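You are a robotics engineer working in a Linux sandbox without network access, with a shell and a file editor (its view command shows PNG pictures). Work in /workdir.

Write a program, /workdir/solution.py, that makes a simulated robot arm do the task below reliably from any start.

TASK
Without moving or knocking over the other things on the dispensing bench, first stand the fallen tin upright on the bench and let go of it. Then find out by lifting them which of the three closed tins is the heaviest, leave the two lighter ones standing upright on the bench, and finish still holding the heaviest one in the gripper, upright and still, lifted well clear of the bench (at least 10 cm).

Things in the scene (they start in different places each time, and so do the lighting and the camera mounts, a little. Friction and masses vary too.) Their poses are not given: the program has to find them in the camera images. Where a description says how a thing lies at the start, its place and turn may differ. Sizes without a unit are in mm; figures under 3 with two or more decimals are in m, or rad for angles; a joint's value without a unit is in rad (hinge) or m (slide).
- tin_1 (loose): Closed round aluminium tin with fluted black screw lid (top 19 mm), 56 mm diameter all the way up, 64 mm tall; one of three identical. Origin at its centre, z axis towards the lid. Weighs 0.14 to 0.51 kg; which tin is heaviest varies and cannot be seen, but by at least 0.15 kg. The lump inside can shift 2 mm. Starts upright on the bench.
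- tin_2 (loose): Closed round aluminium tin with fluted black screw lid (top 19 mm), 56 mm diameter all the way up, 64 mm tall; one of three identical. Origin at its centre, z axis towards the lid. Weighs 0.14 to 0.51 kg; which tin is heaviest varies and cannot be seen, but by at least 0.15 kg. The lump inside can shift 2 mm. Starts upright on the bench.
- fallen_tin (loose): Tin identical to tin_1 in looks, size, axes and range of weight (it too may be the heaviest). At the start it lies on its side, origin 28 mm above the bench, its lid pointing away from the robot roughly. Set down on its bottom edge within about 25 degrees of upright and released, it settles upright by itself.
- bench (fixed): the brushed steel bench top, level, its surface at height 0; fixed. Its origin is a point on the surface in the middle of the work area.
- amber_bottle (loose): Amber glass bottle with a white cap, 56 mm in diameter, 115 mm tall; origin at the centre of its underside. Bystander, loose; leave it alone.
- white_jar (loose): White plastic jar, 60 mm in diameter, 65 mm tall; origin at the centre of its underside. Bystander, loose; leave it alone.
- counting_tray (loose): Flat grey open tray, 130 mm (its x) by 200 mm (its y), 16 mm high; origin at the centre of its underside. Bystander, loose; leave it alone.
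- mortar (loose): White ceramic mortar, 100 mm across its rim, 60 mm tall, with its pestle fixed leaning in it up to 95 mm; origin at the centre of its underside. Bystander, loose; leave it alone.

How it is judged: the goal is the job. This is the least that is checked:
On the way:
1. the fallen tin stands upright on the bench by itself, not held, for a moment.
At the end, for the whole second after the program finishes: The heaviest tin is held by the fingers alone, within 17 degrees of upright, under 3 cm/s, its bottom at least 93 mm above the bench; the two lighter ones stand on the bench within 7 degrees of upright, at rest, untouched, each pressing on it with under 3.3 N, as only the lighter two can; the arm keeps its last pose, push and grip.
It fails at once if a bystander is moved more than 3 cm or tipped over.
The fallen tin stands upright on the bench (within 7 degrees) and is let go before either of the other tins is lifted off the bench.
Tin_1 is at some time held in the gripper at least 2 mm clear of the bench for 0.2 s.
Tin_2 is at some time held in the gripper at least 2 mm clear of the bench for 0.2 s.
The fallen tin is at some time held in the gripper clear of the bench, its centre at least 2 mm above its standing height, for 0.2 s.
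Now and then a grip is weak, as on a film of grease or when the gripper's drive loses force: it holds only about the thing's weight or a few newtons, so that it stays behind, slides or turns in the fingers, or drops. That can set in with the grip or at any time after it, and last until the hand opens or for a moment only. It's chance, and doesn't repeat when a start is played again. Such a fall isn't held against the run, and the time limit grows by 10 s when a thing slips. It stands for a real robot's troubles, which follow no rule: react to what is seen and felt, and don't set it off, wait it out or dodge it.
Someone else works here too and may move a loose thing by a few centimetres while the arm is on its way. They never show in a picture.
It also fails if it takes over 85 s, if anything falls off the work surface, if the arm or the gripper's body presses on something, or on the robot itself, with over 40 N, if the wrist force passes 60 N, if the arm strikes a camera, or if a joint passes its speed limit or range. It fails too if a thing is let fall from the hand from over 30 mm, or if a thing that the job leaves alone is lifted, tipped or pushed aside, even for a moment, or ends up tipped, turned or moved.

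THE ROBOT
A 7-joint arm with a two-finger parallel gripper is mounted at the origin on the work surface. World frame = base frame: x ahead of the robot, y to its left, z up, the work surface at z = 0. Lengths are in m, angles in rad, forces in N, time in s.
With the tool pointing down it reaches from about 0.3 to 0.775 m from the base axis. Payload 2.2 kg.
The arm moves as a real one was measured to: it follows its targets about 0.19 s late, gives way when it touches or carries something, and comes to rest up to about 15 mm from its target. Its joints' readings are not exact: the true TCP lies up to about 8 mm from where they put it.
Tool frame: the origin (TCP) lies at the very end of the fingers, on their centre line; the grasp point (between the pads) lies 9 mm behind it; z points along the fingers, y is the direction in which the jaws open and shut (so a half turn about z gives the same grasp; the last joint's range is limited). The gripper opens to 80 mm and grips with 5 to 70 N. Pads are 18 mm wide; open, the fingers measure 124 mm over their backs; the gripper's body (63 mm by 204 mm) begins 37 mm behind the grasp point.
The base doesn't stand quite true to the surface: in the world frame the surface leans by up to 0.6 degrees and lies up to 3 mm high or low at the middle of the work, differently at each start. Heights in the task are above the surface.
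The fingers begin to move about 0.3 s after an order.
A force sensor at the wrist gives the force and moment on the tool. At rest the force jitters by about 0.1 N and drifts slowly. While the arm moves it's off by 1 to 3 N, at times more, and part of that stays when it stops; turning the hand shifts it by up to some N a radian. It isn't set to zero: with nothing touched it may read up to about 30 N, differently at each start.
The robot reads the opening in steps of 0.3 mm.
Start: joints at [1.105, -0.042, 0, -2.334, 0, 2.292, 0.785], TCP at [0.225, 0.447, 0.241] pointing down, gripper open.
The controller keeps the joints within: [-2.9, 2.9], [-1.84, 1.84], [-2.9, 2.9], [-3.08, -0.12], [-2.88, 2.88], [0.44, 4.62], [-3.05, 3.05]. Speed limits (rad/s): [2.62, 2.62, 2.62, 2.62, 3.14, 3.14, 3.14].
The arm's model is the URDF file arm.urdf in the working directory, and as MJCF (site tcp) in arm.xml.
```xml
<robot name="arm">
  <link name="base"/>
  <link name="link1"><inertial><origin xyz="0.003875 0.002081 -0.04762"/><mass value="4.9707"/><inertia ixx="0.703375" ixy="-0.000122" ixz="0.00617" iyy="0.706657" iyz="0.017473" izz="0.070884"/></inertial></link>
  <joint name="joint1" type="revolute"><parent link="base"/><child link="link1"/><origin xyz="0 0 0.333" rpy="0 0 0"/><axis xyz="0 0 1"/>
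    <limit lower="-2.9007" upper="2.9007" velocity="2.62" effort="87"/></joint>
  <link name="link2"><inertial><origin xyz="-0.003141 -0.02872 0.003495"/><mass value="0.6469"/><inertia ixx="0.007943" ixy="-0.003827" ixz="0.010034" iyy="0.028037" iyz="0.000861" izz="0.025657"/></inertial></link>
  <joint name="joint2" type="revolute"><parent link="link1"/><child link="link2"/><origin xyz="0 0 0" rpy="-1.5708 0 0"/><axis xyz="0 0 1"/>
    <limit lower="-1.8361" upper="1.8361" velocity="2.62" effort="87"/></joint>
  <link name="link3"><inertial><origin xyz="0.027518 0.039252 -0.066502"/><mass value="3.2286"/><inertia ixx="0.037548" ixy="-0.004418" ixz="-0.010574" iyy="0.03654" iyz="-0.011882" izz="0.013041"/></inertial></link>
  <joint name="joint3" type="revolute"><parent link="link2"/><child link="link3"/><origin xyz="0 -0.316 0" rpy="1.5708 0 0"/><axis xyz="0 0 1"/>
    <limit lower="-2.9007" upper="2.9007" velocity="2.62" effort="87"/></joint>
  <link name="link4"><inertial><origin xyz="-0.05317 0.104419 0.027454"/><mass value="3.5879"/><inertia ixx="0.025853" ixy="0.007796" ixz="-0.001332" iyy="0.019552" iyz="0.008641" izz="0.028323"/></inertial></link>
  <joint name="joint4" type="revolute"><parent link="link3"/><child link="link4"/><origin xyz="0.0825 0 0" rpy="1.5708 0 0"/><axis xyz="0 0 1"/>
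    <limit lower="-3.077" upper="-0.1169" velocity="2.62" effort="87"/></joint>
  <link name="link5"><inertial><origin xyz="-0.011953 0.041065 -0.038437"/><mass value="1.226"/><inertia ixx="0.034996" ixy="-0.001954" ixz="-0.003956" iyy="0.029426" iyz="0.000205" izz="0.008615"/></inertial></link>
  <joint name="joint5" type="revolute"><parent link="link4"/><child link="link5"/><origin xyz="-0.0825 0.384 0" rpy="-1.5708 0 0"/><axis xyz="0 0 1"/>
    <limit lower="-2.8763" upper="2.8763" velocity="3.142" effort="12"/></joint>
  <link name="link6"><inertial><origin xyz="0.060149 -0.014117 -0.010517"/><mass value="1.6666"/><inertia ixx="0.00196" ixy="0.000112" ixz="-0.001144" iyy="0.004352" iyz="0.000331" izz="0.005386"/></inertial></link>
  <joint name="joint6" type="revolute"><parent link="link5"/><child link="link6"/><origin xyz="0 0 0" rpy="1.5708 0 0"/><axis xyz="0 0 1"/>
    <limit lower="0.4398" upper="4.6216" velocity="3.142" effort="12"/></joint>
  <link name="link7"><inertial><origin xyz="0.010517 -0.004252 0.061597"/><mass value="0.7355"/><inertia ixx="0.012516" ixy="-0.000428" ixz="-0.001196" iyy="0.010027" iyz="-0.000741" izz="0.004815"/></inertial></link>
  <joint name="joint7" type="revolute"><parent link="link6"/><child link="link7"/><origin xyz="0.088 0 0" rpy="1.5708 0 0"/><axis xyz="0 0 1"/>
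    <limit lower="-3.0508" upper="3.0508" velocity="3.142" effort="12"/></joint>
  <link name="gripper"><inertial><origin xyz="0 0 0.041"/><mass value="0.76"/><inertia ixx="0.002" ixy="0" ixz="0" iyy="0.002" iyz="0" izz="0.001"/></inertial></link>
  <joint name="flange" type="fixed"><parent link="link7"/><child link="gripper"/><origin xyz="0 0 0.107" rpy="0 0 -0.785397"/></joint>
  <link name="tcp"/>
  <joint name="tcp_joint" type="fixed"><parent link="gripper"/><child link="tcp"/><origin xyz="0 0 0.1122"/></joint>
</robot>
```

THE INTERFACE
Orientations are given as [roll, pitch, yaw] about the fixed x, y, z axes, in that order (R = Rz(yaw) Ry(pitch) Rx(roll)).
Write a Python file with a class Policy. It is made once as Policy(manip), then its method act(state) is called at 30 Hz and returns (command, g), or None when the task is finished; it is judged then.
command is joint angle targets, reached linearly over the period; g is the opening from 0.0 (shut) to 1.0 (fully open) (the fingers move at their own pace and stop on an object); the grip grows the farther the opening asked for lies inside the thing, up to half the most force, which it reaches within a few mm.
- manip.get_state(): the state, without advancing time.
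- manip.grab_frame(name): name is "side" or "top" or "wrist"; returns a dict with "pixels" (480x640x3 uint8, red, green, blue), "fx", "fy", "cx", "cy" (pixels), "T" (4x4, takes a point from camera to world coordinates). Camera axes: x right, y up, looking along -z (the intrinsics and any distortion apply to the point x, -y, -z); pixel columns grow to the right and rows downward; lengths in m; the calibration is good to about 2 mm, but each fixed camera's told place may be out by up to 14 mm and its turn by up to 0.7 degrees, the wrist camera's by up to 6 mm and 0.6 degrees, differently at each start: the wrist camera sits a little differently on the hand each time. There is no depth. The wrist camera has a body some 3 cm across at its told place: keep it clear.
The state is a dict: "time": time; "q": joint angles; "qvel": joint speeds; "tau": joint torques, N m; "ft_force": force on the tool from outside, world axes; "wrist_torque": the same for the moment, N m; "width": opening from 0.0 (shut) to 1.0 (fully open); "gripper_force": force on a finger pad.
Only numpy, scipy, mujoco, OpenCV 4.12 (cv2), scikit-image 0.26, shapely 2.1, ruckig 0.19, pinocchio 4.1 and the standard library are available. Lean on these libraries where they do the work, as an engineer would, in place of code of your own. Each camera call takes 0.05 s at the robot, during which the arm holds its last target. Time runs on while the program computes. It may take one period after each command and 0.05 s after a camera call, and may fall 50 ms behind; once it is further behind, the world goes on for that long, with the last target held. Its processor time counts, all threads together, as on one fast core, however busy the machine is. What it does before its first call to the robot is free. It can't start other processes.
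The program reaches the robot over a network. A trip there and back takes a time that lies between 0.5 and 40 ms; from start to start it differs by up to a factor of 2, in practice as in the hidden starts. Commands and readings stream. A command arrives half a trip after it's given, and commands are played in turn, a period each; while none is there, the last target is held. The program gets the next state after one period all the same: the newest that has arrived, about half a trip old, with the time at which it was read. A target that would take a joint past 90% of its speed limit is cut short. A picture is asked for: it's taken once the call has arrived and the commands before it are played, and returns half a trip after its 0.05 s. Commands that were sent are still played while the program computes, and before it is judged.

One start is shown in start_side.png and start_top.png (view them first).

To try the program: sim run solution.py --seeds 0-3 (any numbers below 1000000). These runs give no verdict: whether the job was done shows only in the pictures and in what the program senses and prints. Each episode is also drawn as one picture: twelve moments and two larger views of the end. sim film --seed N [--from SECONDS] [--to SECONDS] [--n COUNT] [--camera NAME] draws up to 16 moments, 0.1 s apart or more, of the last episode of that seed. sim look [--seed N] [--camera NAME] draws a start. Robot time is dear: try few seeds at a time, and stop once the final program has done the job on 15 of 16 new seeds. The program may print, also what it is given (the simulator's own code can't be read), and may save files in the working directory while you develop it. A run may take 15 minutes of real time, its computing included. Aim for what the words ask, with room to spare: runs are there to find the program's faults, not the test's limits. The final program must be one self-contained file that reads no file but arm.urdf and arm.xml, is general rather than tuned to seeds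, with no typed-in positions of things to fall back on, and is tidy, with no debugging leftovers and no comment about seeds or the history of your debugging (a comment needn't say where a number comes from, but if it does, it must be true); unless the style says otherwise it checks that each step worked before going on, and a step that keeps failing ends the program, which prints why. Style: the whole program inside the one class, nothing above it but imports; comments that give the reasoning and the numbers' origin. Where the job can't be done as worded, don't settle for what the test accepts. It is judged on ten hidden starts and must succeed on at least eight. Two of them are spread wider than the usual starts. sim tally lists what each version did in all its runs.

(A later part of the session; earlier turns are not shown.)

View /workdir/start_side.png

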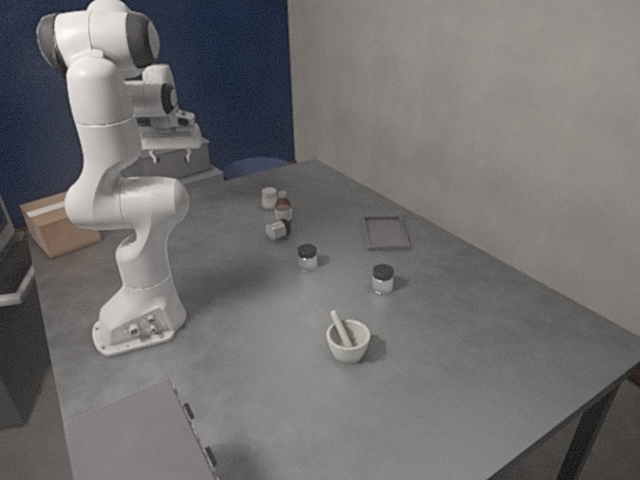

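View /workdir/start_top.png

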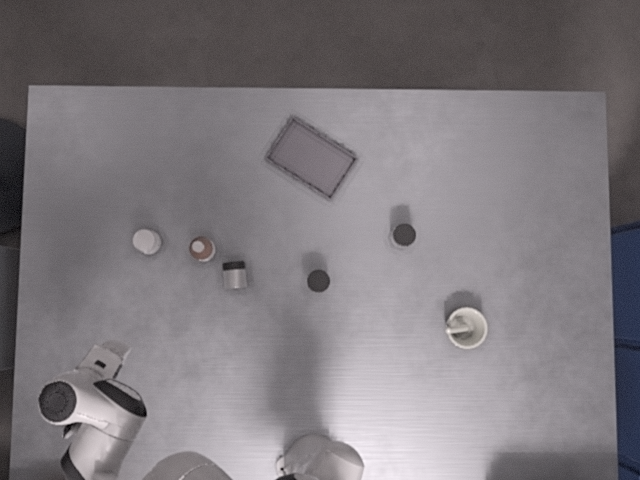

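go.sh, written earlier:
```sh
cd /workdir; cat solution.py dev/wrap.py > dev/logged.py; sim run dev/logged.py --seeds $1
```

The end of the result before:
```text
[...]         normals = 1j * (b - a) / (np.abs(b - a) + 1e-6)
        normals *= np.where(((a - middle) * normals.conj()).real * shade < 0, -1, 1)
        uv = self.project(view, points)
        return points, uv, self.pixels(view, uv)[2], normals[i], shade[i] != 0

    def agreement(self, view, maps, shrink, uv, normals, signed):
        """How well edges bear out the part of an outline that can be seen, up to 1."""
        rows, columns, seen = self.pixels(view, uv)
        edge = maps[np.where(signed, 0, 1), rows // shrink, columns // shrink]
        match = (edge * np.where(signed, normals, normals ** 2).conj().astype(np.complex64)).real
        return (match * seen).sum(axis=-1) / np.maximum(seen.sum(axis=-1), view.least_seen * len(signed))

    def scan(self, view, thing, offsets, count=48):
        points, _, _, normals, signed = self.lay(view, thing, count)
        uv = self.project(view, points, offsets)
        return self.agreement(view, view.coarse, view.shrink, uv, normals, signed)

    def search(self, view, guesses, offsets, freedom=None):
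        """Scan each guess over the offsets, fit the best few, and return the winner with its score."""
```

```bash
cd /workdir && sed -n 303,325p solution.py; echo ......; sed -n 885,952p solution.py; echo ......; sed -n 1200,1251p solution.py; cat dev/rk.py; cat dev/go.sh; ls dev
```

```text
        grasp.held = held
        return (weight, self.from_hand(held).pos[2] - tin.pos[2]) if self.firm(grasp) else None

    def weigh(self, tin, grasp):
        """Lift the tin a little and record its weight."""
        yield from self.grip(tin, grasp)
        weight, rise = (yield from self.lift(tin, grasp, self.WEIGH_LIFT, 0.6, 0.4)) or (0.0, 0.0)
        # The tins weigh 1.4 to 5 N; a reading may be some 0.5 N out.
        if rise < 0.008 or not 0.7 < weight < 6.0:
            self.say(f"{tin.name} did not hang firmly in the grip")
            return False
        tin.weights.append(weight)
        self.say(f"{tin.name} weighs {weight:.2f} N")
        return True

    def present(self, tin, grasp):
        """Lift the weighed tin to its final height, and check that it hangs there upright. A grip
        in which it has slid is not trusted with that."""
        if grasp.slip < 0.004:
            height = self.FINAL_LIFT - self.WEIGH_LIFT
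            weight, rise = (yield from self.lift(tin, grasp, height, 1.2, 0.2)) or (0.0, 0.0)
            upright = self.from_hand(grasp.held).R[2, 2] > np.cos(np.radians(10))
            if rise > 0.11 and upright and grasp.slip < 0.005 and abs(weight - tin.weights[-1]) < 1.5:
......
        area[rows[seen], columns[seen]] = 1
        darkness = -cv2.GaussianBlur(view.tone, (0, 0), 2) * cv2.dilate(area, np.ones((3, 3)))
        candidates = []
        for row, column in peak_local_max(darkness, min_distance=8, threshold_abs=0.12, num_peaks=10):
            lid = places[np.hypot(rows - row, columns - column).argmin()]
            candidates.append(self.search(view, [self.placed("tin", lid)], self.grid(0.027, 0.003)))
            # A lying tin's centre is 22 mm from the middle of its lid.
            guesses = [self.placed("tin", lid - 0.022 * np.array([np.cos(a), np.sin(a), 0]), a)
                       for a in np.radians(np.arange(0, 360, 15))]
            for half in (guesses[:12], guesses[12:]):   # the lid alone looks alike from both ends
                candidates.append(self.search(view, half, self.grid(0.024, 0.003)))
        # A shadow can have a lid's outline, but a lid is darker, all over, and the metal is not.
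        disc = self.grid(0.02, 0.01) + self.HALF * self.UP
        for tin in candidates:
            if self.lying(tin):
                lid, metal = (tin.pos + np.outer(np.linspace(-0.018, 0.018, 7), tin.R[:, 1])
                              + along * tin.R[:, 2] + 0.024 * self.UP for along in (0.022, -0.008))
                beside = min(self.sample(view, view.tone, metal).max(), 0.2)
            else:
                lid, beside = tin.pos + disc, 0.0
            if self.lying(tin) and not self.handled:   # it starts with its lid roughly away from the robot
                tin.score += 0.3 * min(tin.R[:2, 2] @ tin.pos[:2] / np.linalg.norm(tin.pos[:2]), 0.0)
            tin.score += min(beside - np.percentile(self.sample(view, view.tone, lid), 60), 0.7) - 0.4
        return candidates

    def bystander_sightings(self, view, kind):
        """Fits at the places on the bench that best show the thing's upper rim, or the bottle's amber."""
        places = self.work_area(0.008 if kind == "tray" else 0.004, 1.0 if kind == "tray" else 0.9)
        places = places[self.vacant(places, self.bystanders, 0.025)]
        if kind == "bottle":
            red, green, blue = cv2.split(cv2.GaussianBlur(view.rgb.astype(np.float32), (0, 0), 4))
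            amber = self.sample(view, (2 * red - green - blue) / (red + green + blue + 40), places + 0.09 * self.UP)
            return [self.search(view, [self.placed(kind, places[amber.argmax()])], self.grid(0.024, 0.003))]
        # Right below the camera, the outline is just the upper rim.
        yaws = np.radians(np.arange(0, 180, 7.5)) if kind == "tray" else [0.0]
        offsets = places - view.eye * (1, 1, 0)
        scores = np.array([self.scan(view, self.placed(kind, view.eye, yaw), offsets, 32) for yaw in yaws])
        fits = []
        for _ in range(20 if kind == "jar" else 2):   # the jar is faint, and has many rivals
            i, j = np.unravel_index(scores.argmax(), scores.shape)
            scores[:, np.linalg.norm(places - places[j], axis=1) < 0.015] = -1
            fits.append(self.search(view, [self.placed(kind, places[j], yaws[i])], self.grid(0.006, 0.003)))
            if kind == "jar":
                # Its lid is white, unlike a round shadow, and evenly lit, unlike a tin's shiny side.
                lid = self.sample(view, view.tone, fits[-1].pos + self.grid(0.018, 0.006) + 0.065 * self.UP)
                fits[-1].score += min(lid.mean(), 0.1) - 3 * lid.std()
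        return fits

    def look(self, tin):
        """Correct the map from the wrist camera. Returns whether the tin was seen."""
        view = self.picture("wrist")
        # The search covers the top camera's error, or a shove of a few centimetres.
        offsets = self.grid(0.064, 0.004)
        others = [other for other in self.tins if other is not tin]

        def seek(thing, yaws, offsets):
            for other in (other for other in self.tins + self.bystanders if other is not thing):
                offsets = offsets[np.linalg.norm((thing.pos + offsets - other.pos)[:, :2], axis=1) > 0.035]
            return self.search(view, [self.placed(thing.kind, thing.pos, yaw) for yaw in yaws], offsets)

        def near(thing):
            if thing.kind == "tin" and not self.lying(thing):
                return [None]
            axis = thing.R[:, 2 if thing.kind == "tin" else 0]
            return np.arctan2(axis[1], axis[0]) + np.array([0, -0.17, 0.17] if thing.kind == "tin" else [0])

        seen = seek(tin, near(tin), offsets)
        if seen.score < 0.7:   # it may have fallen over or been turned
......
        """Scan each guess over the offsets, fit the best few, and return the winner with its score."""
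        scores = np.array([self.scan(view, guess, offsets) for guess in guesses])
        fits = []
        # The first starts lie close together, to find the best fit there; the later ones far apart.
        for apart in (0.0035, 0.0035, 0.01, 0.01, 0.01, 0.01) if view.camera == "wrist" else (0.0035, 0.0035):
            i, j = np.unravel_index(scores.argmax(), scores.shape)
            if scores[i, j] < 0.1 and fits:
                break
            thing = SimpleNamespace(**vars(guesses[i]))
            thing.pos = thing.pos + offsets[j]
            fits.append(self.fit(view, thing, self.freedom(view, thing) if freedom is None else freedom))
            scores[i if apart < 0.01 else slice(None), np.linalg.norm(offsets - offsets[j], axis=1) < apart] = -1
        return max(fits, key=lambda thing: thing.score)

    def freedom(self, view, thing):
        """The ways a thing on the bench can differ from a guess: rows of (shift, turn), each as large
        as is likely. Only a tin seen from close by shows its height well, by its apparent size."""
        close = view.camera == "wrist" and thing.kind == "tin"
        turns = thing.kind == "tray" or (thing.kind == "tin" and self.lying(thing))
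        return np.diag([0.01, 0.01, 0.004 * close, 0, 0, 0.2 * turns])

    def fit(self, view, thing, freedom):
        """Pull the outline onto the nearest edges, by robust least squares in narrowing passes."""
        total = np.zeros(len(freedom))
        for reach in ((8, 5, 3, 2.5) if view.camera == "wrist" else (2.5, 2)):
            points, uv, seen, normals, signed = self.lay(view, thing, unsure=1.0)
            steps = np.arange(-reach, reach + 0.1, 0.25)
            probes = uv[:, None] + normals[:, None] * steps
            slope = cv2.remap(view.slope, probes.real.astype(np.float32), probes.imag.astype(np.float32),
                              cv2.INTER_CUBIC)
            across = ((slope @ (1, 1j)) * normals.conj()[:, None]).real
            across = np.where(signed[:, None], across, np.abs(across))
            peak = (across * (1 - 0.3 * (steps / reach) ** 2)).argmax(axis=1)
            strength = across[np.arange(len(peak)), peak].clip(0)
            # Sharp edges count for most: reflections in the bench and shadows have soft ones.
            weight = seen * strength ** 2 / (strength ** 2 + 25) * (np.abs(steps[peak]) < reach)

            moves = freedom[:, None, :3] + np.cross(freedom[:, None, 3:], points - thing.pos)
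            J = np.array([((self.project(view, points + 0.05 * move) - uv) * normals.conj()).real / 0.05
                          for move in moves]).T
            x = np.zeros(len(freedom))
            for scale in (reach / 2, reach / 3, reach / 4):
                w = weight / (1 + ((steps[peak] - J @ x) / scale) ** 2)
                x = np.linalg.solve(J.T * w @ J + np.eye(len(x)), J.T * w @ steps[peak] - total)
            total += x
            twist = x @ freedom
            thing.pos, thing.R = thing.pos + twist[:3], self.turn(twist[3:], 1.0) @ thing.R
        _, uv, _, normals, signed = self.lay(view, thing)
        # The coarse edges forgive the lid's flutes, the fine ones tell an exact fit from a near one.
        thing.score = (self.agreement(view, view.fine, 1, uv, normals, signed)
                       + self.agreement(view, view.coarse, view.shrink, uv, normals, signed)) / 2
        return thing
from off import *
import glob
ims=[];rows=[]
for f in sorted(glob.glob('dev/log_*.pkl')):
    L,V,E,me=pickle.load(open(f,'rb'))
    P=mk();P.calibrate_wrist(); P.mount_error=me; m=P.manip
    for n,v in enumerate(V[2:]):
        if v['cam']!='wrist' or not v['fits'] or 'tag' in v: continue
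        p,R=P.pose(v['st']['q']); T=np.eye(4);T[:3,:3]=v['R'];T[:3,3]=v['eye']-R@me
        m.f['wrist']=dict(F['wrist'],pixels=v['rgb'],T=T); m.st=P.state=v['st']; P.opening=.08
        if p[2]<.06 or v['st']['width']<.82: continue
        k,pp,RR,sc=max([x for x in v['fits'][:3] if x[0]=='tin' and np.linalg.norm(x[1]-v['fits'][0][1])<.05],key=lambda x:x[3])
        w=P.picture('wrist'); off=P.grid(.064,.004); P.floor=.002
        u=P.search(w,[P.placed('tin',pp)],off); l=P.search(w,[P.placed('tin',pp,a) for a in np.radians(np.arange(0,360,15))],off)
        t,o=(l,u) if RR[2,2]<.7 else (u,l)
        off2=off[np.linalg.norm(off,axis=1)>.03]; e=P.search(w,[P.placed('tin',pp,a) for a in np.radians(np.arange(0,360,15))],off2*2)
        rows.append((t.score-o.score,t.score,o.score,np.linalg.norm(t.pos-pp)*1e3,int(f[8:13]),v['t'],p[2],RR[2,2])); ims.append(draw(P,w,[t,o],2,1.3)[200:800,340:940])
R=np.array(rows); np.set_printoptions(precision=2,suppress=True); o=np.argsort(R[:,1]); print(R[o[:25]]); o2=np.argsort(R[:,0]); print(R[o2[:10]]); print(np.sort(R[:,2])[-20:],len(R))
pick=list(dict.fromkeys(list(o[:3])+list(o2[:3])+[i for i in o if R[i,4]!=54061][:6]))
tile([ims[i] for i in pick[:9]],3)
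cd /workdir; cat solution.py dev/wrap.py > dev/logged.py; sim run dev/logged.py --seeds $1
a1.py
a2.py
a3.py
a4.py
ed.py
ed1.py
ed10.py
ed11.py
ed12.py
ed13.py
ed2.py
ed3.py
ed4.py
ed5.py
ed6.py
ed7.py
ed8.py
ed9.py
ev.py
go.sh
log_01285.pkl
log_05260.pkl
log_10638.pkl
log_20433.pkl
log_26740.pkl
log_32824.pkl
log_41775.pkl
log_41975.pkl
log_49330.pkl
log_54061.pkl
log_54185.pkl
log_62409.pkl
log_63334.pkl
log_63355.pkl
log_68537.pkl
log_79297.pkl
log_88837.pkl
log_94890.pkl
logged.py
maps.pkl
off.py
p1_0.pkl
p1_1.pkl
probe1.py
reg.py
rk.py
rl.py
rp.py
t1.py
t2.py
t3.py
t4.py
t5.py
t6.py
wrap.py
z.py
z2.py
```

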